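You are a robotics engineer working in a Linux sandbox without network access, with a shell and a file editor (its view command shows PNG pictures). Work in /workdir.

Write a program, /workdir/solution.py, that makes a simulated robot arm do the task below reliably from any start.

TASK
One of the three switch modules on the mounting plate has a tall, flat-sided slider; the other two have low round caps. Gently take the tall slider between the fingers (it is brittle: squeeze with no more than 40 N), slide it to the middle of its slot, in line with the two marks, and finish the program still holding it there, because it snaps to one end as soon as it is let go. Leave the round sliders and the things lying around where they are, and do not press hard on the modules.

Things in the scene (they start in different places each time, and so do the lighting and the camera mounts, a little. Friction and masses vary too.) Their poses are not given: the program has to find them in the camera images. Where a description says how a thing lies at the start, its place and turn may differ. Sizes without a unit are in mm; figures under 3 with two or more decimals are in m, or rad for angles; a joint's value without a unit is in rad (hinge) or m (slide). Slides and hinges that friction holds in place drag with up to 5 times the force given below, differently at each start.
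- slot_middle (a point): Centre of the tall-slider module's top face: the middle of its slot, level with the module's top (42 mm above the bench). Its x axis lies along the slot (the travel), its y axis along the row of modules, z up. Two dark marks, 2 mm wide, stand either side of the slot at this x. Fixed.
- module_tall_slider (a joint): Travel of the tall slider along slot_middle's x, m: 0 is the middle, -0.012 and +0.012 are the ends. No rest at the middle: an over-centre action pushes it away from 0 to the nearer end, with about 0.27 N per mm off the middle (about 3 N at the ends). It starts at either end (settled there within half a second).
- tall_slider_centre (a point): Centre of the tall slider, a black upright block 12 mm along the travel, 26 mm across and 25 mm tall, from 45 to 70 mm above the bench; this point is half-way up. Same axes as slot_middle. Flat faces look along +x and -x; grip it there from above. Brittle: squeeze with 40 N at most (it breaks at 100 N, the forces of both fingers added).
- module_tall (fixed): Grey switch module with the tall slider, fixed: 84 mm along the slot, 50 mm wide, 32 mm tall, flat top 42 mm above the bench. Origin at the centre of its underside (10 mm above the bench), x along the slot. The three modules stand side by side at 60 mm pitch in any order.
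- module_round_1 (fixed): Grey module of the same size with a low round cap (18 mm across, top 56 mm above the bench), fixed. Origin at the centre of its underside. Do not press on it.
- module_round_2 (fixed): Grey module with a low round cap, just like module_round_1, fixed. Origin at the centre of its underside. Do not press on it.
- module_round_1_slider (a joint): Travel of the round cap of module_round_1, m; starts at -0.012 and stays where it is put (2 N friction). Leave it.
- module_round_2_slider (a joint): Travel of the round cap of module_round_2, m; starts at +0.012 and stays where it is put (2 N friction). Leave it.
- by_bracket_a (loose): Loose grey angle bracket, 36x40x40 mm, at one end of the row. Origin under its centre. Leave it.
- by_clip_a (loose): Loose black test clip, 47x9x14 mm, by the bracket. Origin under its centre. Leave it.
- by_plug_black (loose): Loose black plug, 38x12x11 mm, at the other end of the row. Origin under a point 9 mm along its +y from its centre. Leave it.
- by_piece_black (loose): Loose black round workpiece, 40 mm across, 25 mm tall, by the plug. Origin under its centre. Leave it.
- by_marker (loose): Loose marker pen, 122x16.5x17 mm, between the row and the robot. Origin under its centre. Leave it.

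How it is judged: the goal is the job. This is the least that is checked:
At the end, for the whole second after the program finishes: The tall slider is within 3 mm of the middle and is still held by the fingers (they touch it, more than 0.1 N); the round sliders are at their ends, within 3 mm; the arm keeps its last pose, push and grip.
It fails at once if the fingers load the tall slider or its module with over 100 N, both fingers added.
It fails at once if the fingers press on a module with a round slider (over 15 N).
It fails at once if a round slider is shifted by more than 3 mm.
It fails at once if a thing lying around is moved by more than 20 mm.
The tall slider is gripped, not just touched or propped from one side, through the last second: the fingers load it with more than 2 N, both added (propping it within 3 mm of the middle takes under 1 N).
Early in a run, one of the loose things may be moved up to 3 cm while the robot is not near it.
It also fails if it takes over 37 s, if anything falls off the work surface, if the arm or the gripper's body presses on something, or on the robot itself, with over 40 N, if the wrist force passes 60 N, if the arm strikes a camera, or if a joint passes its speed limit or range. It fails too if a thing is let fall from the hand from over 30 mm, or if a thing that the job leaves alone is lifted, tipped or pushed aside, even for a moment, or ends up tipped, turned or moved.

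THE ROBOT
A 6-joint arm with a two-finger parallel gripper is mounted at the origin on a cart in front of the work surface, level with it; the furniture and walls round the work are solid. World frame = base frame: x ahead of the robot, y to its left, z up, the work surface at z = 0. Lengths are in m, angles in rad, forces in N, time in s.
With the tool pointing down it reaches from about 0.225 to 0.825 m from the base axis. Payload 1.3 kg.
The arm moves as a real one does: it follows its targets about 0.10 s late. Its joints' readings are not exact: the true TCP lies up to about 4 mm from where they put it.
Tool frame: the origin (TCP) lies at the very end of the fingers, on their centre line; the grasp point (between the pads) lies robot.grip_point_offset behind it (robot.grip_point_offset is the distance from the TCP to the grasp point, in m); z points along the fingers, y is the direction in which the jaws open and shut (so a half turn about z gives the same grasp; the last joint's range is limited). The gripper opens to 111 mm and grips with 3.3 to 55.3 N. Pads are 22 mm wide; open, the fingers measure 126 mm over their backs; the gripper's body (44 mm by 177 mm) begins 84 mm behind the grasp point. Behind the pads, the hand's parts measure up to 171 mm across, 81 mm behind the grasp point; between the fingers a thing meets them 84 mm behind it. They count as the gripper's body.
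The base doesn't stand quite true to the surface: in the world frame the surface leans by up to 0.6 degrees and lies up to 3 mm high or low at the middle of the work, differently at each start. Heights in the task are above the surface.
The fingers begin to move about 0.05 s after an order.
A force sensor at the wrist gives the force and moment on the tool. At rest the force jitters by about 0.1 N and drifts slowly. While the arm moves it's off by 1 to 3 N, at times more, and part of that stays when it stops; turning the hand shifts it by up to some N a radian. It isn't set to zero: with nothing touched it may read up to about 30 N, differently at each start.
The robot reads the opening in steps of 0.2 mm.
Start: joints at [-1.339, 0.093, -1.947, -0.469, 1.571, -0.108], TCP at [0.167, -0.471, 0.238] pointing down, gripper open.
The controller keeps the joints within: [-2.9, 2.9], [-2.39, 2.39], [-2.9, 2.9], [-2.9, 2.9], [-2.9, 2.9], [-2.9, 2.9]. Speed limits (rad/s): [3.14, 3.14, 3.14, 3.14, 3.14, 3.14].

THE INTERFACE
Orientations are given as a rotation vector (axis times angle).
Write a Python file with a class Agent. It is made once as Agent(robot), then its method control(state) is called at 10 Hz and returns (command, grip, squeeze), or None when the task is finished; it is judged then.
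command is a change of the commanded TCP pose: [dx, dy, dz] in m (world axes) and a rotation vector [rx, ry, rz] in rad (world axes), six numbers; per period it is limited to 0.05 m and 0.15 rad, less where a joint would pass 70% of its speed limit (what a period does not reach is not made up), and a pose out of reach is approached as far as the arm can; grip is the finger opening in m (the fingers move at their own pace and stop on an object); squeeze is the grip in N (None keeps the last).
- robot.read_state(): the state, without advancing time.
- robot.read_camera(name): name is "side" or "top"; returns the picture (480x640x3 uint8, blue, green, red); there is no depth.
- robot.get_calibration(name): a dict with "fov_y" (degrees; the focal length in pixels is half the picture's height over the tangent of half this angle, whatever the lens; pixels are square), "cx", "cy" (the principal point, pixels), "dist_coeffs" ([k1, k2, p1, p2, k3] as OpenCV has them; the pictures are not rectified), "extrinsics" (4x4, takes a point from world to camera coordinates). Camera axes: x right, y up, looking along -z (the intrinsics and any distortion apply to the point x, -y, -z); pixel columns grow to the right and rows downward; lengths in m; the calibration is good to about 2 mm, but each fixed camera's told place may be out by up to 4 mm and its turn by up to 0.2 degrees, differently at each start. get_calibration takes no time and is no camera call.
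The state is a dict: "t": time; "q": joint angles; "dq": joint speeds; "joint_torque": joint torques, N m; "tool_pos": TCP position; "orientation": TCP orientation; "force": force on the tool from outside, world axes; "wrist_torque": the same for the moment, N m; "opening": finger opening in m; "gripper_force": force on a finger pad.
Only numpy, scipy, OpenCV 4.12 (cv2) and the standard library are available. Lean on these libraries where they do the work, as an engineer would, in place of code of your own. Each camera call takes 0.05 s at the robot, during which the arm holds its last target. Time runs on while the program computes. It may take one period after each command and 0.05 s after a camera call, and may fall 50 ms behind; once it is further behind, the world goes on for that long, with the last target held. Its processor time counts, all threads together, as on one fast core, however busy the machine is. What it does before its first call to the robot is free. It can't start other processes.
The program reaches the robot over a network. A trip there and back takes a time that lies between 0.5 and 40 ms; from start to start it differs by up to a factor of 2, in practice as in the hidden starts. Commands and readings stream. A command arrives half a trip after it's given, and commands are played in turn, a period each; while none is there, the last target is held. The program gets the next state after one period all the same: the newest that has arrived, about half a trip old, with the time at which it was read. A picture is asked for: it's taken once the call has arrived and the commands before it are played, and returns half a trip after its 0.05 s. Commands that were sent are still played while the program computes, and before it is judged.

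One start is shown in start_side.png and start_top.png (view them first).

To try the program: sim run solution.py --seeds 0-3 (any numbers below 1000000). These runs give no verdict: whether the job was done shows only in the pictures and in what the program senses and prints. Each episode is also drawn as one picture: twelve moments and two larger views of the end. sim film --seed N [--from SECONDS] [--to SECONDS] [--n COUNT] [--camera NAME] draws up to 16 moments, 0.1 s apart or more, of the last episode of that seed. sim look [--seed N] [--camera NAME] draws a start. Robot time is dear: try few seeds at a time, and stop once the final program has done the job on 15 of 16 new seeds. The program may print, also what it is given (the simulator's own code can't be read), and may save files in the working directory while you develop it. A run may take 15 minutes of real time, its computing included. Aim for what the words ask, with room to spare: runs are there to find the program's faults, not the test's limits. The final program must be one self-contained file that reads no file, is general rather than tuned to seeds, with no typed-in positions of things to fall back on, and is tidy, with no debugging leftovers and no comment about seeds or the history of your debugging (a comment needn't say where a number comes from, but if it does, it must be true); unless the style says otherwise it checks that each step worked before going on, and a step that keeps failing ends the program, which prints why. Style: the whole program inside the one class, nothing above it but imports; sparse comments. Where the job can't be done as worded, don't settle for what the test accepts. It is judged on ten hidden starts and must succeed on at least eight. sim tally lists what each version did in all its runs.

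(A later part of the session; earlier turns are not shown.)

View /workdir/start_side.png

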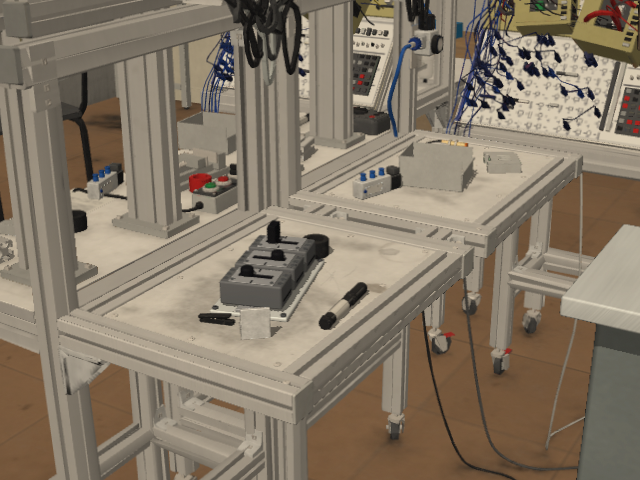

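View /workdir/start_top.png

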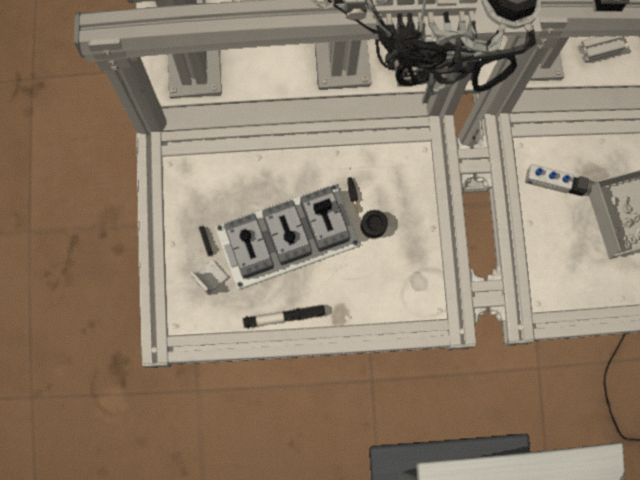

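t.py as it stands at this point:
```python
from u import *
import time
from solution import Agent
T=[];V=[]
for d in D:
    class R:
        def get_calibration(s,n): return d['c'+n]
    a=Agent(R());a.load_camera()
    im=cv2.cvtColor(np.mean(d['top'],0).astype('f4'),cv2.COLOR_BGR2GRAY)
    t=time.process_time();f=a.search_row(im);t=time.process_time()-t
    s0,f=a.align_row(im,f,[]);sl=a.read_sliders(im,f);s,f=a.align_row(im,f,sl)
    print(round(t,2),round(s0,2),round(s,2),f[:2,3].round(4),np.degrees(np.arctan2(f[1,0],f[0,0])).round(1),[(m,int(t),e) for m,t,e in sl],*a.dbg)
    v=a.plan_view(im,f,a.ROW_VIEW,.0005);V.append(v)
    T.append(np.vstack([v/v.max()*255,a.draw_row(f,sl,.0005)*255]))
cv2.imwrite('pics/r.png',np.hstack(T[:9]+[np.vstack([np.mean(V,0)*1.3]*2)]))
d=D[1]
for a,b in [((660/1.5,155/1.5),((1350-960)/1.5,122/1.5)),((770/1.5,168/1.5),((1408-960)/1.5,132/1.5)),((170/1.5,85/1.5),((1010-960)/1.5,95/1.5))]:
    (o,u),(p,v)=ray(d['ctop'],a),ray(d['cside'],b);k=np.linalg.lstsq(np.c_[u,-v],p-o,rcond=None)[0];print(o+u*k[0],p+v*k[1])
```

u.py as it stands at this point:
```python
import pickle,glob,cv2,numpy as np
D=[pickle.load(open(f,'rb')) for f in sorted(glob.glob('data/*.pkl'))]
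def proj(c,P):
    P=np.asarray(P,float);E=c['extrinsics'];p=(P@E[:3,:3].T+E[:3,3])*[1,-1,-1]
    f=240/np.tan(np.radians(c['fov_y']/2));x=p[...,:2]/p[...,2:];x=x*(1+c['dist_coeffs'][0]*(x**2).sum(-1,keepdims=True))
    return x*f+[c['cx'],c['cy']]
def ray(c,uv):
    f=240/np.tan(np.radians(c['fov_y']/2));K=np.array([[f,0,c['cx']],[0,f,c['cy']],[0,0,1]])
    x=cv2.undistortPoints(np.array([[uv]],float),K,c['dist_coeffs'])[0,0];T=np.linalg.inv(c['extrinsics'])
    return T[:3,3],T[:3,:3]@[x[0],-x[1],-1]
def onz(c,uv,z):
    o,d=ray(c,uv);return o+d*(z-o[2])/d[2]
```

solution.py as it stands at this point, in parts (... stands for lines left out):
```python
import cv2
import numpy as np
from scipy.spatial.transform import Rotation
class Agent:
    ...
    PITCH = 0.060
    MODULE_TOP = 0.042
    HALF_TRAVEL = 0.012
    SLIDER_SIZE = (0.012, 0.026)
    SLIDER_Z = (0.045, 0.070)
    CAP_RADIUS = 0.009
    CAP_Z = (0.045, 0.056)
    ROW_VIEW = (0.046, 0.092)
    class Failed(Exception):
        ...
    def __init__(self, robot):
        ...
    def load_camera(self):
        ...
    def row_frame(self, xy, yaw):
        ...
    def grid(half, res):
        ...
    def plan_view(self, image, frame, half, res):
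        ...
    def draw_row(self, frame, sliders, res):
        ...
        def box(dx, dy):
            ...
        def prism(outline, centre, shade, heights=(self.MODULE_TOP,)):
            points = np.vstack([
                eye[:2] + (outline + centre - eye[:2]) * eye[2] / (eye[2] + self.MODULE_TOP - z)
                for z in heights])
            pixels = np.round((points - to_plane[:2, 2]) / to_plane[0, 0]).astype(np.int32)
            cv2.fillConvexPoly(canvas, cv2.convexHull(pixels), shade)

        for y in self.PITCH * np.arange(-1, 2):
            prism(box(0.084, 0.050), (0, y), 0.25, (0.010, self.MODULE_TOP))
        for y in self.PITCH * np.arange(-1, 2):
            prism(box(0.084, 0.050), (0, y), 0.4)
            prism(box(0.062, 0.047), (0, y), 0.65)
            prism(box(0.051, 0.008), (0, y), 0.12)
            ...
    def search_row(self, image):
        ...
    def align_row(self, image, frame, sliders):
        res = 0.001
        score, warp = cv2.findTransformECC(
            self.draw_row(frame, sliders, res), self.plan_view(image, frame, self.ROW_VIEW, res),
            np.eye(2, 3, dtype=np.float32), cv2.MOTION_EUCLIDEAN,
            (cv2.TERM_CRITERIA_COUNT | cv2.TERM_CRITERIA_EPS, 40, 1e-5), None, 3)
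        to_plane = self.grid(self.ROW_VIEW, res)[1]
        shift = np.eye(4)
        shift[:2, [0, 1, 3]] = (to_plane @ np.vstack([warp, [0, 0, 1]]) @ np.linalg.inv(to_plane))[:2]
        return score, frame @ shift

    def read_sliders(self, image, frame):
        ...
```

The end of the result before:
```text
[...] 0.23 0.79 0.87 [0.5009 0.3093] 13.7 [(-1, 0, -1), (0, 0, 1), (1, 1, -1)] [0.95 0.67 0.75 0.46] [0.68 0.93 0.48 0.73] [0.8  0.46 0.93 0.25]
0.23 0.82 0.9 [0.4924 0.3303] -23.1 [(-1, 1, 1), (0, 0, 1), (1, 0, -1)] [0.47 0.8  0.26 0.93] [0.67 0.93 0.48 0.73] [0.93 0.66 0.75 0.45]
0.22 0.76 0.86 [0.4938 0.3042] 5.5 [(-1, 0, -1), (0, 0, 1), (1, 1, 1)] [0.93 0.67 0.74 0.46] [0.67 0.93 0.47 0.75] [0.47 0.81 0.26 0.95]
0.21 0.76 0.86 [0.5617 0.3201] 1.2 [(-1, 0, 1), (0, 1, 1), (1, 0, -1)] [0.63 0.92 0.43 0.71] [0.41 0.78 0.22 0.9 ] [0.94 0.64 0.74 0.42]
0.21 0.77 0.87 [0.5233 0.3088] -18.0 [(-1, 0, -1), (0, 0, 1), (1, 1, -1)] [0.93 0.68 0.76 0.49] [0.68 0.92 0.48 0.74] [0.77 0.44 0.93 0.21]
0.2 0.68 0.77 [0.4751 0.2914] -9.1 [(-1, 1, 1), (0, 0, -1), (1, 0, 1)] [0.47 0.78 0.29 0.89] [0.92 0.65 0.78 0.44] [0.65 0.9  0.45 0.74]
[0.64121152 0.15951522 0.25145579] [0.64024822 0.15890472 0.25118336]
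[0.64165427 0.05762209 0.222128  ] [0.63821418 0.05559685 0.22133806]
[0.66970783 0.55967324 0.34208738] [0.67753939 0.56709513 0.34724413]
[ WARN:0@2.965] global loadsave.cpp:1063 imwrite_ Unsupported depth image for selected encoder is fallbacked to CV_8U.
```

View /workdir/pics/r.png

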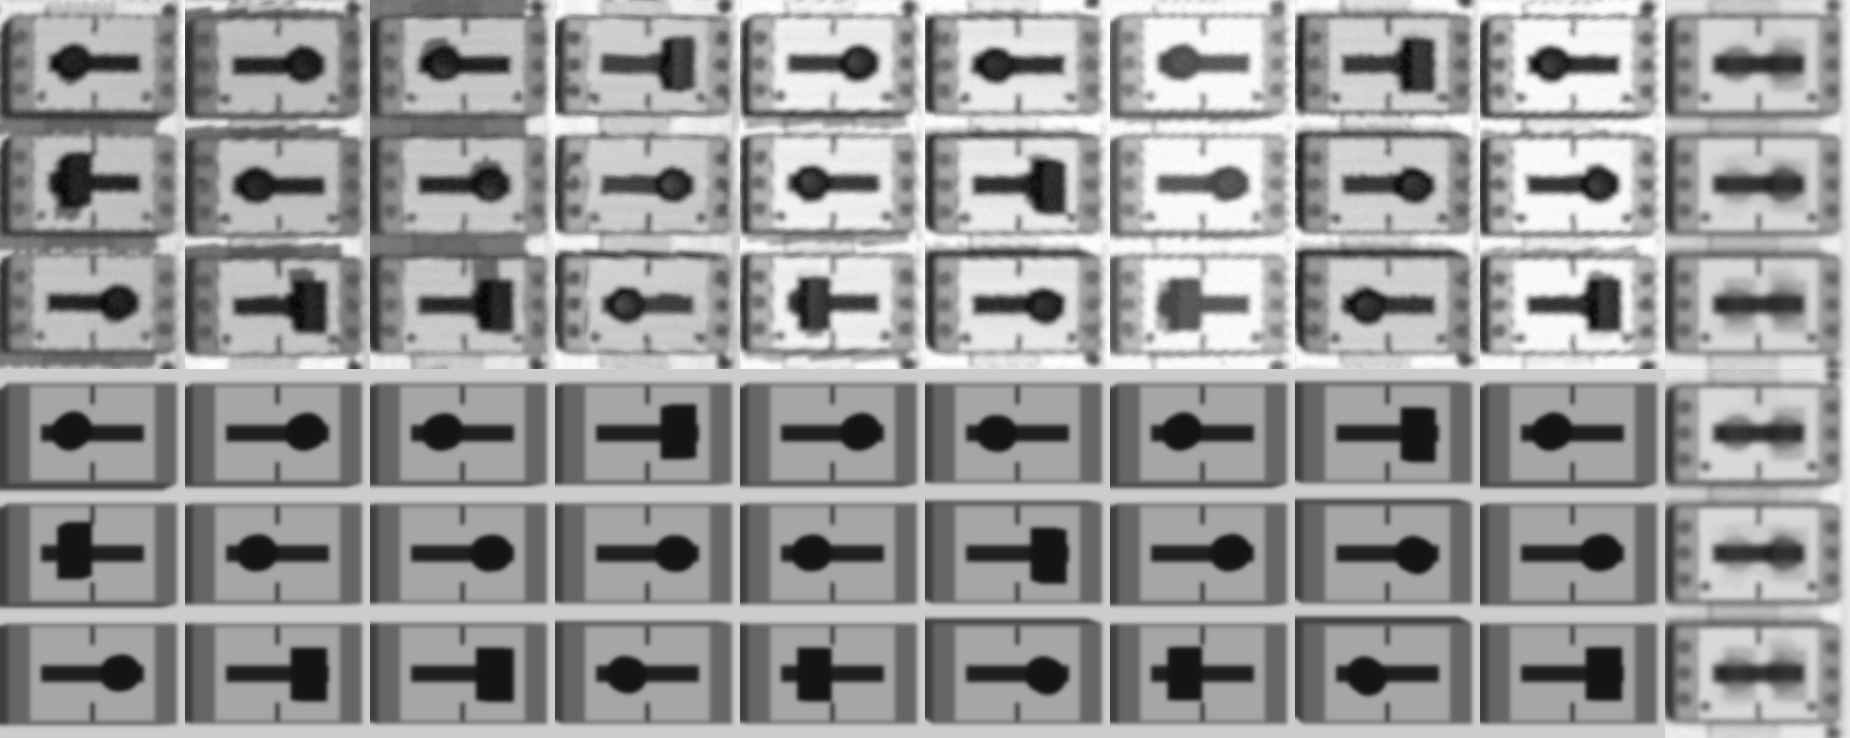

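```bash
cd /workdir; python3 - <<'E'
s=open('solution.py').read()
s=s.replace("box(0.051, 0.008)","box(0.045, 0.007)").replace("box(0.062, 0.047)","box(0.061, 0.046)")
s=s.replace("""        score, warp = cv2""","""        size, to_plane = self.grid(self.ROW_VIEW, res)
        x, y = (np.mgrid[:size[1], :size[0]][::-1].T * res + to_plane[:2, 2]).T
        tops = (abs(x) < 0.039) & (abs(y - self.PITCH * np.round(y / self.PITCH)) < 0.022)
        score, warp = cv2""").replace("1e-5), None, 3)\n        to_plane = self.grid(self.ROW_VIEW, res)[1]\n","1e-5), tops.astype(np.uint8), 3)\n")
open('solution.py','w').write(s)
E
python3 t.py 2>/dev/null
cp solution.py probe.py; cat >> probe.py <<'E'

    def control(self, state):
        import pickle,time
        if not hasattr(self,'job'):
            self.job=self.run(); self.log=[]; self.grip=0.111; self.squeeze=10; self.ph='';self.pics=[]
        self.state=state
        c=next(self.job,None)
        if c is None:
            pickle.dump(dict(log=self.log,frame=self.frame,sl=self.sl,pics=self.pics,cside=self.robot.get_calibration('side'),ctop=self.robot.get_calibration('top')),open('logs/%d.pkl'%(time.time()*1000),'wb'))
            return None
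        self.log.append((self.ph,state,c))
        return c,self.grip,self.squeeze
    def wait(self,n):
        for _ in range(n): yield np.zeros(6)
    def follow(self,P,Rs):
        for i in range(1,len(P)):
            yield np.r_[P[i]-P[i-1],(Rs[i]*Rs[i-1].inv()).as_rotvec()]
    def down(self,yaw): return Rotation.from_euler('xz',np.c_[np.pi+0*np.atleast_1d(yaw),yaw])
    def ease(self,T):
        s=np.linspace(0,1,int(T*10)+1);return s*s*(3-2*s)
    def settle(self,p,R,n):
        yield from self.wait(3)
        for _ in range(n):
            yield 0.3*np.r_[p-self.state['tool_pos'],(R*Rotation.from_rotvec(self.state['orientation']).inv()).as_rotvec()]
    def line(self,d,T):
        for k in np.diff(self.ease(T)): yield np.r_[d*k,0,0,0]
    def snap(self): self.pics.append((self.ph,self.state,self.robot.read_camera('side'),self.robot.read_camera('top')))
    def run(self):
        self.load_camera()
        yield from self.wait(6)
        self.snap()
        im=cv2.cvtColor(self.pics[0][3].astype('f4'),cv2.COLOR_BGR2GRAY)
        f=self.search_row(im);_,f=self.align_row(im,f,[]);sl=self.read_sliders(im,f);s,f=self.align_row(im,f,sl)
        self.frame=f;self.sl=sl
        yield from self.wait(1)
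        m,_,end=[s for s in sl if s[1]][0]
        mid=f[:3,3]+f[:3,1]*m*.06;out=f[:3,0]*end
        g=mid+out*.009;g[2]=.11
        yaw=np.arctan2(f[1,0],f[0,0])+np.pi/2
        p=self.state['tool_pos'];R=Rotation.from_rotvec(self.state['orientation']).as_matrix();y0=np.arctan2(R[1,0],R[0,0])
        s=self.ease(4);a=np.interp(s,[0,1],[np.arctan2(p[1],p[0]),np.arctan2(g[1],g[0])]);r=np.hypot(*p[:2])
        self.ph='swing';self.grip=.05
        P=np.c_[r*np.cos(a),r*np.sin(a),p[2]+s*(.17-p[2])]
        yield from self.follow(P,self.down(y0+s*(yaw-y0)))
        self.ph='over'
        yield from self.line(g-P[-1],1.5)
        R=self.down(yaw)[0]
        yield from self.settle(g,R,10)
        self.ph='down';self.snap()
        yield from self.line(np.array([0,0,.054-.11]),1.5);g[2]=.054
        yield from self.settle(g,R,6)
        self.snap()
        self.ph='close';self.grip=0
        yield from self.wait(15)
        self.snap()
        f0=self.log[-16][1]['force']
        for sg,nm in((1,'out'),(-1,'in'),(1,'out2')):
            self.ph=nm
            for i in range(70):
                if (self.state['force']-f0)@out*sg<-6: break
                yield np.r_[out*sg*.0005,0,0,0]
            yield from self.wait(4);self.snap()
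        self.ph='mid'
        yield from self.line(-out*.013,1.5)
        yield from self.wait(8);self.snap()
E
mkdir -p logs; sim run probe.py --seeds 1
cat > l.py <<'E'
import pickle,glob,sys,numpy as np
from scipy.spatial.transform import Rotation as R
np.set_printoptions(precision=2,suppress=True,linewidth=200,floatmode='fixed')
d=pickle.load(open(sorted(glob.glob('logs/*'))[int(sys.argv[1])],'rb'));f=d['frame'].copy()
m,_,e=[s for s in d['sl'] if s[1]][0];o=f[:3,3]+f[:3,1]*m*.06;o[2]=0;A=f[:3,:3]*[e,e,1]
c=d['log'][5][1]['tool_pos'].copy();f0=[s for p,s,_ in d['log'] if p=='close'][0]['force']
for i,(p,s,u) in enumerate(d['log']):
    if p!='swing' and (i%2==0 or p=='close'): print(p,'%.1f'%s['t'],(c-o)@A*1e3,(s['tool_pos']-o)@A*1e3,(s['force']-f0)@A,'%.1f %.1f'%(s['opening']*1e3,s['gripper_force']),np.degrees(R.from_rotvec(s['orientation']).apply([0,0,1])@A)[:2])
    c=c+u[:3]
E
python3 l.py -1
```

```text
0.25 0.75 0.96 [0.5141 0.3624] 29.7 [(-1, 0, -1), (0, 1, -1), (1, 0, 1)] [0.95 0.64 0.75 0.42] [0.83 0.44 0.95 0.2 ] [0.66 0.96 0.45 0.76]
0.26 0.78 0.95 [0.5099 0.3233] 6.4 [(-1, 0, 1), (0, 0, -1), (1, 1, 1)] [0.67 0.95 0.45 0.72] [0.97 0.66 0.76 0.44] [0.47 0.83 0.24 0.92]
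0.26 0.74 0.95 [0.537  0.2982] 2.4 [(-1, 0, -1), (0, 0, 1), (1, 1, 1)] [0.95 0.63 0.77 0.39] [0.64 0.93 0.43 0.74] [0.42 0.82 0.18 0.92]
0.23 0.75 0.94 [0.4778 0.3031] -4.9 [(-1, 1, 1), (0, 0, 1), (1, 0, -1)] [0.49 0.84 0.26 0.94] [0.66 0.95 0.46 0.74] [0.95 0.67 0.75 0.45]
0.24 0.77 0.96 [0.4661 0.2988] 4.6 [(-1, 0, 1), (0, 0, -1), (1, 1, -1)] [0.64 0.94 0.44 0.74] [0.97 0.66 0.77 0.45] [0.85 0.47 0.96 0.25]
0.21 0.77 0.95 [0.5136 0.3506] -11.2 [(-1, 0, -1), (0, 1, 1), (1, 0, 1)] [0.96 0.68 0.75 0.47] [0.46 0.84 0.23 0.95] [0.68 0.94 0.45 0.71]
0.2 0.78 0.95 [0.5007 0.3091] 14.0 [(-1, 0, -1), (0, 0, 1), (1, 1, -1)] [0.97 0.66 0.74 0.42] [0.67 0.95 0.46 0.72] [0.84 0.46 0.95 0.23]
0.21 0.77 0.96 [0.4922 0.3301] -23.5 [(-1, 1, 1), (0, 0, 1), (1, 0, -1)] [0.47 0.83 0.25 0.94] [0.67 0.95 0.45 0.72] [0.96 0.65 0.75 0.43]
0.21 0.76 0.95 [0.4936 0.3043] 5.6 [(-1, 0, -1), (0, 0, 1), (1, 1, 1)] [0.96 0.66 0.74 0.44] [0.66 0.95 0.45 0.73] [0.47 0.84 0.24 0.95]
0.22 0.72 0.93 [0.5614 0.3202] 1.0 [(-1, 0, 1), (0, 1, 1), (1, 0, -1)] [0.62 0.93 0.41 0.69] [0.4  0.81 0.23 0.89] [0.96 0.62 0.73 0.38]
0.22 0.76 0.96 [0.5233 0.3082] -17.8 [(-1, 0, -1), (0, 0, 1), (1, 1, -1)] [0.96 0.68 0.76 0.47] [0.68 0.95 0.46 0.73] [0.83 0.45 0.97 0.2 ]
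0.24 0.78 0.93 [0.4752 0.2914] -9.2 [(-1, 1, 1), (0, 0, -1), (1, 0, 1)] [0.48 0.82 0.29 0.89] [0.94 0.64 0.77 0.41] [0.65 0.92 0.44 0.72]
[0.64121152 0.15951522 0.25145579] [0.64024822 0.15890472 0.25118336]
[0.64165427 0.05762209 0.222128  ] [0.63821418 0.05559685 0.22133806]
[0.66970783 0.55967324 0.34208738] [0.67753939 0.56709513 0.34724413]
seed 1: ran (30.65 s, 0.18 s of it while the program computed)
  peaks (forces smoothed over 0.04 s; joint_speed as a share of its limit): {'wrist_N': 17.08, 'joint_speed': 0.22}
seed 1 drawn, picture: /workdir/pics/film_13_1.png
1 run
 0.0 [717.04 546.67 228.45] [717.13 546.68 228.50] [-1.38  7.21  0.27] 111.2 0.0 [-0.21 -1.58]
 0.2 [717.04 546.67 228.45] [717.09 547.01 228.98] [-1.76  7.26  1.34] 110.9 0.0 [-0.20 -1.49]
 0.4 [717.04 546.67 228.45] [716.86 545.81 227.07] [-1.34  6.73 -2.04] 110.9 0.0 [-0.29 -1.81]
 0.6 [717.04 546.67 228.45] [717.05 546.75 228.54] [-1.88  6.89  0.52] 110.9 0.0 [-0.22 -1.56]
over 5.2 [131.37  11.82 169.25] [130.73  16.84 180.95] [ 0.15  0.06 -0.02] 50.0 0.0 [-0.10 -0.09]
over 5.3 [120.06  10.72 163.78] [129.76  16.46 174.60] [ 1.11  0.47 -0.54] 50.0 0.0 [ 0.45 -0.04]
over 5.5 [100.82   8.87 154.46] [113.67  15.24 169.38] [-0.06  0.45  0.15] 50.0 0.0 [ 0.20 -0.02]
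over 5.8 [ 77.17   6.58 143.01] [ 91.93  13.10 159.90] [-0.36 -0.70 -0.51] 50.0 0.0 [ 0.11 -0.02]
over 6.0 [ 52.64   4.21 131.14] [ 67.83  10.75 148.01] [ 0.50 -0.34 -0.61] 50.0 0.0 [ 0.14 -0.02]
over 6.2 [ 30.75   2.10 120.54] [ 44.01   8.45 136.23] [-0.37 -0.08 -0.35] 50.0 0.0 [ 0.16 -0.02]
over 6.3 [ 15.03   0.58 112.93] [ 23.59   6.52 126.91] [ 0.14 -0.14 -0.62] 50.0 0.0 [ 0.08 -0.01]
over 6.5 [  9.01   0.00 110.02] [ 10.21   5.20 121.60] [-0.50 -0.46 -0.13] 50.0 0.0 [-0.09 -0.01]
over 6.8 [  9.01   0.00 110.02] [  6.98   4.86 120.40] [-0.01 -0.04 -0.18] 50.0 0.0 [-0.11 -0.01]
over 7.0 [  9.59  -1.47 106.91] [  7.12   4.89 120.29] [ 0.14 -0.08 -0.22] 50.0 0.0 [-0.06  0.01]
over 7.2 [ 10.68  -4.21 101.25] [  5.57   2.53 117.53] [-0.36 -0.43  0.08] 50.0 0.0 [-0.26  0.01]
over 7.3 [12.48 -5.32 97.65] [  8.46   0.04 110.90] [ 0.51 -0.07 -0.22] 50.0 0.0 [-0.03  0.00]
over 7.5 [12.41 -5.23 97.73] [ 10.45  -0.42 107.91] [ 0.19 -0.02 -0.29] 50.0 0.0 [0.14 0.01]
over 7.8 [11.53 -4.97 98.99] [ 10.51  -0.38 107.86] [ 0.06  0.12 -0.13] 50.0 0.0 [0.14 0.01]
down 8.1 [11.08 -4.86 98.91] [ 10.80  -0.55 107.65] [-0.08 -0.00 -0.21] 50.0 0.0 [ 0.21 -0.02]
down 8.3 [11.08 -4.86 93.80] [ 10.53  -0.55 107.53] [0.16 0.04 0.14] 50.0 0.0 [ 0.17 -0.02]
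down 8.5 [11.08 -4.86 85.11] [  7.67  -0.55 103.30] [ 0.28 -0.15 -0.20] 50.0 0.0 [-0.20 -0.03]
down 8.7 [11.08 -4.86 74.42] [ 8.22 -0.60 92.76] [-0.10  0.28 -0.55] 50.0 0.0 [-0.10 -0.04]
down 8.9 [11.08 -4.86 63.34] [ 9.03 -0.60 80.97] [ 0.30 -0.25 -0.73] 50.0 0.0 [-0.00 -0.04]
down 9.1 [11.08 -4.86 53.45] [ 9.32 -0.61 69.92] [ 0.14 -0.13 -0.03] 50.0 0.0 [ 0.03 -0.04]
down 9.3 [11.08 -4.86 46.35] [ 9.39 -0.24 60.80] [ 0.09  0.04 -0.16] 50.0 0.0 [ 0.04 -0.04]
down 9.5 [11.08 -4.86 43.63] [ 9.39  0.13 55.07] [ 0.09 -0.15 -0.34] 50.0 0.0 [ 0.04 -0.04]
down 9.7 [11.08 -4.86 43.63] [ 9.30  0.13 53.79] [-0.07 -0.01 -0.08] 50.0 0.0 [ 0.02 -0.04]
down 9.9 [10.99 -4.90 43.68] [ 9.26  0.12 53.81] [-0.08 -0.09 -0.11] 50.0 0.0 [ 0.01 -0.04]
down 10.1 [10.83 -4.97 43.80] [ 9.27  0.12 53.81] [ 0.07 -0.05 -0.10] 50.0 0.0 [ 0.01 -0.04]
down 10.3 [10.67 -5.05 43.91] [ 9.27  0.26 53.81] [-0.00  0.09 -0.19] 50.0 0.0 [ 0.01 -0.01]
close 10.4 [10.59 -5.13 43.97] [ 9.27  0.30 53.80] [0.00 0.00 0.00] 50.0 0.0 [0.01 0.01]
close 10.7 [10.59 -5.13 43.97] [ 9.26  0.37 53.81] [ 0.05 -0.02 -0.12] 49.7 0.0 [0.01 0.02]
close 10.8 [10.59 -5.13 43.97] [ 9.26  0.38 53.81] [-0.06 -0.01 -0.13] 38.9 0.0 [0.01 0.03]
close 10.9 [10.59 -5.13 43.97] [ 9.27  0.37 53.80] [-0.09  0.02 -0.16] 23.6 0.0 [0.01 0.02]
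close 11.0 [10.59 -5.13 43.97] [ 9.76  0.40 53.55] [3.24 0.13 2.41] 11.9 10.0 [0.10 0.04]
close 11.1 [10.59 -5.13 43.97] [ 9.67  0.39 53.55] [2.88 0.04 2.98] 11.9 10.0 [0.10 0.04]
close 11.2 [10.59 -5.13 43.97] [ 9.64  0.39 53.55] [ 2.55 -0.02  2.66] 11.9 10.0 [0.10 0.04]
close 11.3 [10.59 -5.13 43.97] [ 9.68  0.39 53.55] [ 2.84 -0.06  2.76] 11.9 10.0 [0.10 0.04]
close 11.4 [10.59 -5.13 43.97] [ 9.70  0.39 53.55] [3.06 0.09 2.71] 11.9 10.0 [0.10 0.04]
close 11.5 [10.59 -5.13 43.97] [ 9.69  0.39 53.55] [2.95 0.22 2.74] 11.9 10.0 [0.10 0.04]
close 11.6 [10.59 -5.13 43.97] [ 9.68  0.39 53.55] [2.95 0.12 2.63] 11.9 10.0 [0.10 0.04]
close 11.7 [10.59 -5.13 43.97] [ 9.60  0.39 53.55] [2.88 0.41 1.97] 11.9 10.0 [0.10 0.14]
close 11.8 [10.59 -5.13 43.97] [ 9.56  0.39 53.55] [2.97 0.37 1.49] 11.9 10.0 [0.10 0.16]
close 11.9 [10.59 -5.13 43.97] [ 9.53  0.39 53.56] [3.04 0.33 1.21] 11.9 10.0 [0.11 0.18]
close 12.0 [10.59 -5.13 43.97] [ 9.52  0.40 53.56] [2.90 0.54 0.92] 11.9 10.0 [0.12 0.19]
out 12.1 [10.59 -5.13 43.97] [ 9.50  0.40 53.55] [2.99 0.46 0.97] 11.9 10.0 [0.12 0.19]
out 12.5 [11.59 -5.13 43.97] [ 9.50  0.39 53.55] [2.93 0.44 0.95] 11.9 10.0 [0.12 0.19]
out 12.7 [12.59 -5.13 43.97] [ 9.50  0.39 53.55] [2.99 0.41 1.10] 11.9 10.0 [0.12 0.19]
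out 12.9 [13.59 -5.13 43.97] [ 9.58  0.40 53.54] [2.66 0.32 2.15] 11.9 10.0 [-0.01  0.20]
out 13.1 [14.59 -5.13 43.97] [ 9.82  0.40 53.55] [-1.50  0.12  1.83] 11.9 10.0 [-0.19  0.16]
out 13.3 [15.09 -5.13 43.97] [ 9.91  0.39 53.67] [-8.84 -1.45 -3.37] 11.9 10.0 [-0.31 -0.48]
out 13.5 [15.09 -5.13 43.97] [ 9.91  0.38 53.66] [-9.27 -0.79 -3.71] 11.9 10.0 [-0.33 -0.40]
in 13.9 [14.59 -5.13 43.97] [ 9.91  0.38 53.66] [-9.28 -0.78 -3.77] 11.9 10.0 [-0.33 -0.41]
in 14.1 [13.59 -5.13 43.97] [ 9.91  0.38 53.66] [-9.32 -0.88 -3.72] 11.9 10.0 [-0.33 -0.41]
in 14.3 [12.59 -5.13 43.97] [ 9.91  0.38 53.66] [-9.30 -0.90 -3.72] 11.9 10.0 [-0.33 -0.41]
in 14.5 [11.59 -5.13 43.97] [ 9.90  0.38 53.66] [-8.32 -0.95 -3.99] 11.9 10.0 [-0.26 -0.41]
in 14.7 [10.59 -5.13 43.97] [ 9.89  0.37 53.66] [-6.96 -0.79 -4.05] 11.9 10.0 [-0.16 -0.40]
in 14.9 [ 9.59 -5.13 43.97] [ 9.88  0.37 53.67] [-5.63 -0.70 -4.19] 11.9 10.0 [-0.06 -0.40]
in 15.1 [ 8.59 -5.13 43.97] [ 9.86  0.37 53.67] [-3.92 -0.38 -4.55] 11.9 10.0 [ 0.07 -0.36]
in 15.3 [ 7.59 -5.13 43.97] [ 9.70  0.38 53.59] [ 3.41  0.06 -0.86] 11.9 10.0 [ 0.28 -0.02]
in 15.5 [ 6.59 -5.13 43.97] [ 7.03  0.40 53.58] [ 2.54  0.56 -1.65] 11.9 10.0 [0.16 0.14]
in 15.7 [ 5.59 -5.13 43.97] [ 5.10  0.41 53.59] [ 2.03  0.22 -2.52] 11.9 10.0 [0.09 0.12]
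in 15.9 [ 4.59 -5.13 43.97] [ 3.83  0.42 53.59] [ 1.84  0.21 -2.90] 11.9 10.0 [0.07 0.08]
in 16.1 [ 3.59 -5.13 43.97] [ 2.77  0.42 53.60] [ 1.66  0.38 -3.49] 11.9 10.0 [0.07 0.05]
in 16.3 [ 2.59 -5.13 43.97] [ 1.75  0.43 53.60] [ 1.21  0.19 -4.06] 11.9 10.0 [0.07 0.04]
in 16.5 [ 1.59 -5.13 43.97] [ 0.75  0.43 53.61] [ 1.11  0.27 -4.54] 11.9 10.0 [0.06 0.03]
in 16.7 [ 0.59 -5.13 43.97] [-0.26  0.44 53.61] [ 0.70  0.16 -4.94] 11.9 10.0 [0.06 0.03]
in 16.9 [-0.41 -5.13 43.97] [-1.24  0.45 53.61] [ 0.42  0.40 -5.66] 11.9 10.0 [0.06 0.09]
in 17.1 [-1.41 -5.13 43.97] [-2.22  0.45 53.61] [ 0.26  0.51 -6.27] 11.9 10.0 [0.06 0.15]
in 17.3 [-2.41 -5.13 43.97] [-3.22  0.46 53.61] [-0.19  0.56 -6.77] 11.9 10.0 [0.06 0.18]
in 17.5 [-3.41 -5.13 43.97] [-4.22  0.46 53.62] [-0.51  0.76 -7.40] 11.9 10.0 [0.06 0.17]
in 17.7 [-4.41 -5.13 43.97] [-5.23  0.45 53.62] [-0.54  0.93 -7.91] 11.9 10.0 [0.06 0.14]
in 17.9 [-5.41 -5.13 43.97] [-6.24  0.46 53.63] [-1.13  1.29 -8.22] 11.9 10.0 [0.06 0.12]
in 18.1 [-6.41 -5.13 43.97] [-7.25  0.45 53.63] [-1.25  1.54 -8.93] 11.9 10.0 [0.06 0.11]
in 18.3 [-7.41 -5.13 43.97] [-8.26  0.46 53.63] [-1.47  1.77 -9.24] 11.9 10.0 [0.06 0.09]
in 18.5 [-8.41 -5.13 43.97] [-9.27  0.46 53.64] [-1.51  1.88 -9.82] 11.9 10.0 [0.06 0.08]
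in 18.7 [-9.41 -5.13 43.97] [-10.27   0.46  53.64] [ -1.93   2.17 -10.34] 11.9 10.0 [0.06 0.07]
in 18.9 [-10.41  -5.13  43.97] [-11.25   0.46  53.64] [ -2.09   2.65 -10.80] 11.9 10.0 [0.06 0.12]
in 19.1 [-11.41  -5.13  43.97] [-12.26   0.46  53.65] [ -2.32   3.00 -11.42] 11.9 10.0 [0.06 0.12]
in 19.3 [-12.41  -5.13  43.97] [-13.26   0.46  53.65] [ -2.70   3.12 -11.95] 11.9 10.0 [0.06 0.10]
in 19.5 [-13.41  -5.13  43.97] [-14.18   0.46  53.65] [ -1.99   3.43 -11.89] 11.9 10.0 [0.07 0.09]
in 19.7 [-14.41  -5.13  43.97] [-14.24   0.45  53.60] [ 3.07  3.90 -8.32] 11.9 10.0 [0.18 0.16]
in 19.9 [-15.41  -5.13  43.97] [-14.29   0.44  53.54] [ 7.68  4.36 -4.74] 11.9 10.0 [0.29 0.20]
in 20.1 [-15.41  -5.13  43.97] [-14.31   0.43  53.52] [ 9.59  4.46 -3.37] 11.9 10.0 [0.36 0.22]
out2 20.3 [-15.41  -5.13  43.97] [-14.31   0.43  53.53] [ 9.60  4.44 -3.41] 11.9 10.0 [0.36 0.22]
out2 20.7 [-14.41  -5.13  43.97] [-14.31   0.43  53.52] [ 9.51  4.47 -3.50] 11.9 10.0 [0.36 0.22]
out2 20.9 [-13.41  -5.13  43.97] [-14.31   0.43  53.53] [ 9.56  4.55 -3.38] 11.9 10.0 [0.36 0.22]
out2 21.1 [-12.41  -5.13  43.97] [-14.31   0.43  53.53] [ 9.52  4.43 -3.37] 11.9 10.0 [0.36 0.22]
out2 21.3 [-11.41  -5.13  43.97] [-14.31   0.43  53.52] [ 9.49  4.58 -3.42] 11.9 10.0 [0.36 0.22]
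out2 21.5 [-10.41  -5.13  43.97] [-14.30   0.43  53.52] [ 8.26  4.41 -3.06] 11.9 10.0 [0.28 0.21]
out2 21.7 [-9.41 -5.13 43.97] [-14.29   0.43  53.52] [ 6.92  4.29 -2.39] 11.9 10.0 [0.16 0.21]
out2 21.9 [-8.41 -5.13 43.97] [-14.27   0.44  53.50] [ 5.60  4.25 -1.85] 11.9 10.0 [0.04 0.21]
out2 22.1 [-7.41 -5.13 43.97] [-14.26   0.44  53.50] [ 4.03  4.16 -1.47] 11.9 10.0 [-0.08  0.20]
out2 22.3 [-6.41 -5.13 43.97] [-13.30   0.43  53.57] [-3.24  4.23 -6.49] 11.9 10.0 [-0.24  0.14]
out2 22.5 [-5.41 -5.13 43.97] [-9.13  0.40 53.59] [-1.77  4.40 -6.14] 11.9 10.0 [-0.02  0.12]
out2 22.7 [-4.41 -5.13 43.97] [-6.79  0.39 53.60] [-1.15  4.63 -6.45] 11.9 10.0 [0.07 0.11]
out2 22.9 [-3.41 -5.13 43.97] [-5.46  0.37 53.60] [-1.02  4.76 -6.67] 11.9 10.0 [0.09 0.09]
out2 23.1 [-2.41 -5.13 43.97] [-4.41  0.36 53.61] [-0.72  4.59 -6.85] 11.9 10.0 [0.09 0.08]
out2 23.3 [-1.41 -5.13 43.97] [-3.42  0.35 53.62] [-0.43  4.84 -7.03] 11.9 10.0 [0.09 0.07]
out2 23.5 [-0.41 -5.13 43.97] [-2.38  0.34 53.62] [-0.13  5.41 -6.98] 11.9 10.0 [0.09 0.11]
out2 23.7 [ 0.59 -5.13 43.97] [-1.29  0.33 53.62] [ 0.31  5.35 -6.82] 11.9 10.0 [0.10 0.11]
out2 23.9 [ 1.59 -5.13 43.97] [-0.21  0.33 53.62] [ 0.49  5.35 -6.71] 11.9 10.0 [0.11 0.11]
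out2 24.1 [ 2.59 -5.13 43.97] [ 0.87  0.32 53.62] [ 0.77  5.32 -6.67] 11.9 10.0 [0.12 0.11]
out2 24.3 [ 3.59 -5.13 43.97] [ 1.96  0.32 53.63] [ 1.08  5.40 -6.22] 11.9 10.0 [0.13 0.11]
out2 24.5 [ 4.59 -5.13 43.97] [ 3.04  0.31 53.62] [ 1.38  5.35 -6.16] 11.9 10.0 [0.14 0.11]
out2 24.7 [ 5.59 -5.13 43.97] [ 4.12  0.30 53.63] [ 1.53  5.26 -6.04] 11.9 10.0 [0.15 0.11]
out2 24.9 [ 6.59 -5.13 43.97] [ 5.20  0.30 53.63] [ 1.92  5.34 -5.79] 11.9 10.0 [0.16 0.11]
out2 25.1 [ 7.59 -5.13 43.97] [ 6.28  0.30 53.63] [ 2.09  5.46 -5.67] 11.9 10.0 [0.17 0.11]
out2 25.3 [ 8.59 -5.13 43.97] [ 7.35  0.29 53.63] [ 2.28  5.37 -5.38] 11.9 10.0 [0.18 0.11]
out2 25.5 [ 9.59 -5.13 43.97] [ 8.43  0.28 53.64] [ 2.71  5.33 -5.33] 11.9 10.0 [0.19 0.11]
out2 25.7 [10.59 -5.13 43.97] [ 9.50  0.28 53.64] [ 2.76  5.39 -5.26] 11.9 10.0 [0.20 0.11]
out2 25.9 [11.59 -5.13 43.97] [ 9.82  0.28 53.67] [-0.42  5.08 -7.68] 11.9 10.0 [0.11 0.09]
out2 26.1 [12.59 -5.13 43.97] [ 9.86  0.28 53.70] [-3.82  5.17 -9.92] 11.9 10.0 [-0.01  0.08]
out2 26.3 [13.59 -5.13 43.97] [ 9.89  0.29 53.74] [ -7.21   5.05 -12.37] 11.9 10.0 [-0.13  0.07]
out2 26.5 [13.59 -5.13 43.97] [ 9.92  0.29 53.75] [ -8.90   4.92 -13.50] 11.9 10.0 [-0.20  0.05]
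mid 26.7 [13.59 -5.13 43.97] [ 9.91  0.29 53.75] [ -8.87   5.00 -13.36] 11.9 10.0 [-0.21  0.05]
mid 27.1 [12.96 -5.13 43.97] [ 9.91  0.29 53.75] [ -8.86   4.95 -13.34] 11.9 10.0 [-0.21  0.05]
mid 27.2 [11.31 -5.13 43.97] [ 9.91  0.29 53.75] [ -8.84   4.96 -13.38] 11.9 10.0 [-0.21  0.05]
mid 27.4 [ 9.02 -5.13 43.97] [ 9.91  0.29 53.75] [ -8.21   5.01 -13.60] 11.9 10.0 [-0.18  0.06]
mid 27.6 [ 6.44 -5.13 43.97] [ 9.87  0.28 53.75] [ -4.71   5.25 -13.98] 11.9 10.0 [0.06 0.07]
mid 27.9 [ 3.96 -5.13 43.97] [ 9.84  0.28 53.77] [ -1.26   5.23 -14.35] 11.9 10.0 [0.33 0.08]
mid 28.1 [ 1.95 -5.13 43.97] [ 8.89  0.28 53.72] [  2.76   5.49 -11.03] 11.9 10.0 [0.47 0.10]
mid 28.2 [ 0.76 -5.13 43.97] [ 7.08  0.29 53.72] [  2.43   5.62 -11.47] 11.9 10.0 [0.46 0.10]
mid 28.4 [ 0.59 -5.13 43.97] [ 6.18  0.29 53.72] [  2.23   5.66 -11.55] 11.9 10.0 [0.45 0.10]
mid 28.6 [ 0.59 -5.13 43.97] [ 6.09  0.29 53.72] [  2.32   5.64 -11.56] 11.9 10.0 [0.45 0.10]
mid 28.9 [ 0.59 -5.13 43.97] [ 6.09  0.29 53.72] [  2.23   5.66 -11.64] 11.9 10.0 [0.45 0.10]
mid 29.1 [ 0.59 -5.13 43.97] [ 6.09  0.29 53.72] [  2.19   5.67 -11.63] 11.9 10.0 [0.45 0.10]
```

View /workdir/pics/film_13_1.png

```bash
cd /workdir; cat > p.py <<'E'
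import pickle,glob,cv2,numpy as np
from u import proj
np.set_printoptions(precision=2,suppress=True,linewidth=200)
d=pickle.load(open(sorted(glob.glob('logs/*'))[-1],'rb'))
f=d['frame'];m,_,e=[s for s in d['sl'] if s[1]][0];o=f[:3,3]+f[:3,1]*m*.06
u=proj(d['cside'],o).astype(int);T=[cv2.resize(p[2][u[1]-80:u[1]+35,u[0]-55:u[0]+55],None,fx=4,fy=4,interpolation=cv2.INTER_CUBIC) for p in d['pics']]
cv2.imwrite('pics/r.png',np.vstack([np.hstack(T[:4]),np.hstack(T[4:8])]))
for p,s,c in d['log'][-185::3]: print(p,round(s['t'],1),np.degrees(s['q']),s['joint_torque'])
E
python3 p.py
```

View /workdir/pics/r.png

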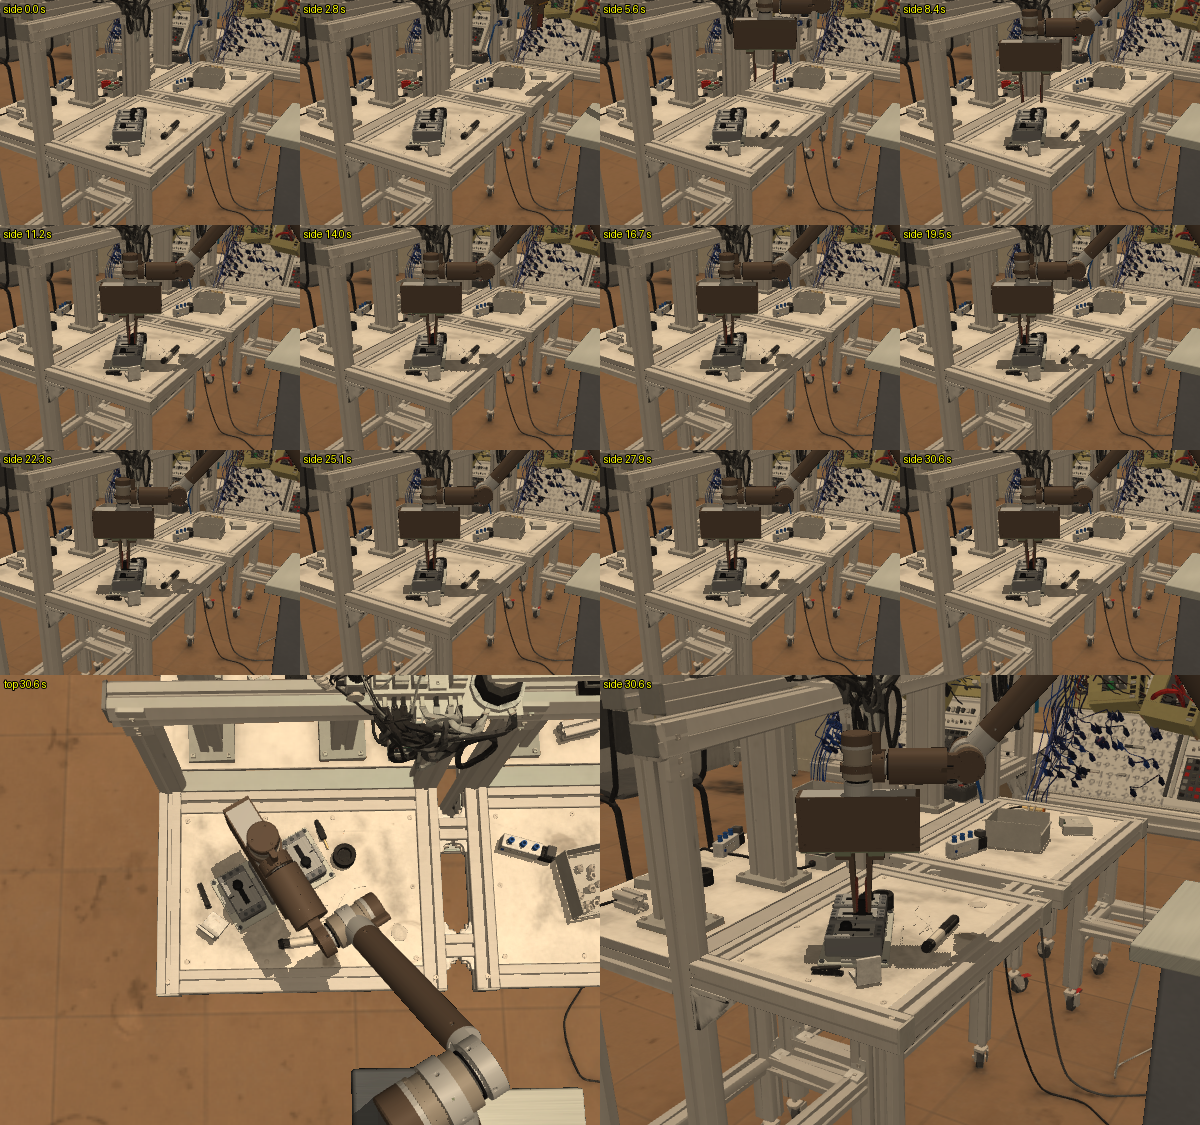

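```text
down 9.7 [  30.27   36.33 -103.86  -50.18   90.04  -89.45] [-1.69 -9.69  4.37 -3.12  0.05 -0.09]
down 10.0 [  30.27   36.33 -103.86  -50.18   90.04  -89.45] [-1.39 -9.56  4.48 -3.   -0.03 -0.09]
down 10.3 [  30.27   36.33 -103.86  -50.18   90.01  -89.45] [-0.78 -9.2   5.37 -2.48 -0.12 -0.08]
close 10.8 [  30.27   36.33 -103.86  -50.18   89.97  -89.45] [ 0.35 -8.52  7.29 -1.34 -0.11 -0.13]
close 11.1 [  30.27   36.33 -103.87  -50.1    89.96  -89.15] [ 1.01 -8.84  8.45 -1.31 -0.12 -0.15]
close 11.4 [  30.27   36.33 -103.87  -50.1    89.96  -89.32] [ 1.64 -8.82  9.7  -1.29 -0.14 -0.22]
close 11.7 [  30.31   36.34 -103.85  -50.08   89.86  -89.39] [ 1.55 -8.8  10.4  -1.32 -0.14 -0.25]
close 12.0 [  30.32   36.35 -103.81  -50.04   89.82  -89.42] [ 1.72 -8.84 10.8  -1.5  -0.12 -0.24]
out 12.5 [  30.32   36.35 -103.8   -50.03   89.81  -89.43] [  1.75 -10.34   9.69  -2.03  -0.02  -0.26]
out 12.8 [  30.32   36.36 -103.81  -50.1    89.81  -89.44] [  1.78 -15.71   5.23  -3.79   0.12  -0.31]
out 13.1 [  30.31   36.31 -104.14  -50.63   89.84  -89.46] [  1.84 -22.38   3.17  -2.45   0.12  -0.28]
out 13.4 [  30.12   36.26 -104.31  -50.9    90.38  -89.56] [  2.02 -25.14   1.88  -1.57  -0.05  -0.17]
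in 13.9 [  30.11   36.26 -104.31  -50.9    90.41  -89.56] [  2.01 -24.78   2.1   -1.52  -0.02  -0.19]
in 14.2 [  30.11   36.26 -104.31  -50.9    90.41  -89.56] [  2.01 -21.82   5.    -0.57  -0.02  -0.16]
in 14.5 [  30.11   36.26 -104.25  -50.78   90.41  -89.55] [  1.97 -19.     6.86  -0.27  -0.03  -0.18]
in 14.8 [  30.11   36.27 -104.11  -50.5    90.4   -89.54] [  1.99 -16.19   8.11  -0.63  -0.02  -0.16]
in 15.1 [  30.13   36.29 -103.95  -50.17   90.36  -89.53] [  1.75 -12.53   9.53  -1.02  -0.14  -0.16]
in 15.4 [  30.29   36.46 -103.5   -49.74   89.92  -89.48] [  1.79 -10.54  11.81  -1.74  -0.1    0.  ]
in 15.7 [  30.29   36.75 -102.97  -49.63   89.89  -89.47] [  1.8  -11.04  11.84  -1.75   0.12   0.  ]
in 16.0 [  30.27   36.91 -102.64  -49.48   89.93  -89.47] [  1.79 -11.45  11.96  -1.79   0.14   0.03]
in 16.3 [  30.26   37.05 -102.34  -49.33   89.96  -89.46] [  1.78 -11.86  12.14  -1.84   0.12   0.03]
in 16.6 [  30.26   37.19 -102.04  -49.17   89.97  -89.47] [  1.78 -12.26  12.32  -1.87   0.13   0.01]
in 16.9 [  30.28   37.33 -101.75  -49.02   89.91  -89.46] [  1.91 -12.7   12.51  -1.89   0.16   0.04]
in 17.2 [  30.3    37.47 -101.45  -48.86   89.84  -89.46] [  2.04 -13.12  12.68  -1.94   0.13   0.04]
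in 17.5 [  30.3    37.61 -101.15  -48.7    89.83  -89.46] [  2.17 -13.53  12.83  -1.98   0.19  -0.  ]
in 17.8 [  30.29   37.75 -100.85  -48.54   89.87  -89.46] [  2.4  -13.93  13.02  -2.     0.29  -0.01]
in 18.1 [  30.28   37.89 -100.55  -48.38   89.89  -89.47] [  2.76 -14.31  13.19  -2.02   0.37  -0.02]
in 18.4 [  30.27   38.04 -100.25  -48.22   89.91  -89.47] [  3.23 -14.71  13.33  -2.07   0.46  -0.04]
in 18.7 [ 30.26  38.18 -99.95 -48.06  89.93 -89.47] [  3.74 -15.09  13.5   -2.09   0.5   -0.04]
in 19.0 [ 30.28  38.32 -99.65 -47.9   89.87 -89.47] [  3.79 -15.49  13.67  -2.14   0.68  -0.05]
in 19.3 [ 30.27  38.46 -99.34 -47.74  89.9  -89.47] [  4.19 -15.89  13.8   -2.15   0.74  -0.06]
in 19.6 [ 30.27  38.56 -99.09 -47.52  89.9  -89.47] [  4.71 -15.29  14.58  -2.44   0.83  -0.08]
in 19.9 [ 30.3   38.59 -98.93 -47.23  89.8  -89.45] [  4.33 -13.42  16.2   -3.04   0.97  -0.11]
in 20.2 [ 30.31  38.6  -98.86 -47.1   89.79 -89.44] [  4.33 -13.01  16.57  -3.17   0.97  -0.09]
out2 20.7 [ 30.31  38.6  -98.86 -47.1   89.79 -89.44] [  4.33 -14.4   15.35  -3.5    0.97  -0.1 ]
out2 21.0 [ 30.31  38.6  -98.86 -47.1   89.79 -89.44] [  4.36 -17.38  12.27  -4.62   0.98  -0.09]
out2 21.3 [ 30.31  38.6  -98.86 -47.1   89.79 -89.44] [  4.37 -20.29   9.25  -5.75   0.96  -0.09]
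out2 21.6 [ 30.31  38.59 -98.99 -47.36  89.79 -89.44] [  4.36 -23.2    8.26  -5.5    0.99  -0.09]
out2 21.9 [ 30.31  38.57 -99.15 -47.68  89.79 -89.45] [  4.38 -26.1    7.27  -4.92   0.98  -0.08]
out2 22.2 [ 30.3   38.55 -99.35 -48.06  89.81 -89.46] [  4.41 -28.49   6.11  -4.13   0.98  -0.07]
out2 22.5 [  30.28   38.07 -100.24  -48.34   89.88  -89.47] [  4.71 -29.11   5.79  -3.85   1.08  -0.09]
out2 22.8 [  30.28   37.79 -100.77  -48.47   89.9   -89.47] [  5.06 -29.37   6.15  -4.09   1.16  -0.07]
out2 23.1 [  30.28   37.63 -101.09  -48.64   89.93  -89.47] [  5.52 -29.59   6.37  -4.25   1.22  -0.09]
out2 23.4 [  30.29   37.49 -101.39  -48.8    89.9   -89.46] [  5.49 -29.73   6.59  -4.37   1.29  -0.07]
out2 23.7 [  30.29   37.34 -101.7   -48.94   89.89  -89.46] [  5.69 -29.57   6.65  -4.44   1.27  -0.08]
out2 24.0 [  30.3    37.19 -102.01  -49.08   89.89  -89.46] [  5.7  -29.36   6.74  -4.49   1.29  -0.07]
out2 24.3 [  30.3    37.04 -102.32  -49.23   89.89  -89.46] [  5.7  -29.16   6.8   -4.58   1.27  -0.06]
out2 24.6 [  30.3    36.89 -102.62  -49.37   89.89  -89.46] [  5.74 -28.98   6.85  -4.59   1.29  -0.06]
out2 24.9 [  30.3    36.74 -102.93  -49.51   89.89  -89.46] [  5.74 -28.76   6.93  -4.68   1.29  -0.07]
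out2 25.2 [  30.3    36.59 -103.23  -49.65   89.89  -89.46] [  5.75 -28.59   6.98  -4.71   1.29  -0.04]
out2 25.5 [  30.3    36.44 -103.54  -49.79   89.9   -89.46] [  5.78 -28.41   7.02  -4.77   1.29  -0.05]
out2 25.8 [  30.3    36.31 -103.82  -49.97   89.9   -89.46] [  5.78 -28.76   6.9   -4.65   1.27  -0.03]
out2 26.1 [  30.3    36.29 -103.99  -50.3    89.92  -89.47] [  5.81 -30.63   5.93  -4.04   1.3   -0.04]
out2 26.4 [  30.29   36.27 -104.15  -50.61   89.95  -89.49] [  5.79 -32.24   5.05  -3.46   1.24  -0.05]
mid 26.7 [  30.29   36.27 -104.16  -50.64   89.95  -89.49] [  5.82 -32.2    5.    -3.44   1.24  -0.02]
mid 27.1 [  30.29   36.27 -104.16  -50.64   89.95  -89.49] [  5.78 -30.49   6.53  -2.96   1.24  -0.06]
mid 27.4 [  30.29   36.27 -104.14  -50.59   89.94  -89.48] [  5.78 -24.85  11.11  -1.47   1.26  -0.06]
mid 27.8 [  30.29   36.3  -103.81  -49.91   89.93  -89.47] [  5.75 -17.6   14.18  -2.37   1.24  -0.06]
mid 28.1 [  30.3    36.41 -103.39  -49.33   89.91  -89.46] [  5.7  -15.28  16.07  -2.97   1.25  -0.07]
mid 28.4 [  30.3    36.63 -102.93  -49.1    89.91  -89.46] [  5.67 -15.58  15.95  -2.91   1.24  -0.06]
mid 28.6 [  30.3    36.67 -102.85  -49.07   89.9   -89.46] [  5.7  -15.59  15.95  -2.91   1.25  -0.07]
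mid 28.9 [  30.3    36.67 -102.85  -49.07   89.9   -89.46] [  5.69 -15.6   15.96  -2.91   1.25  -0.06]
```

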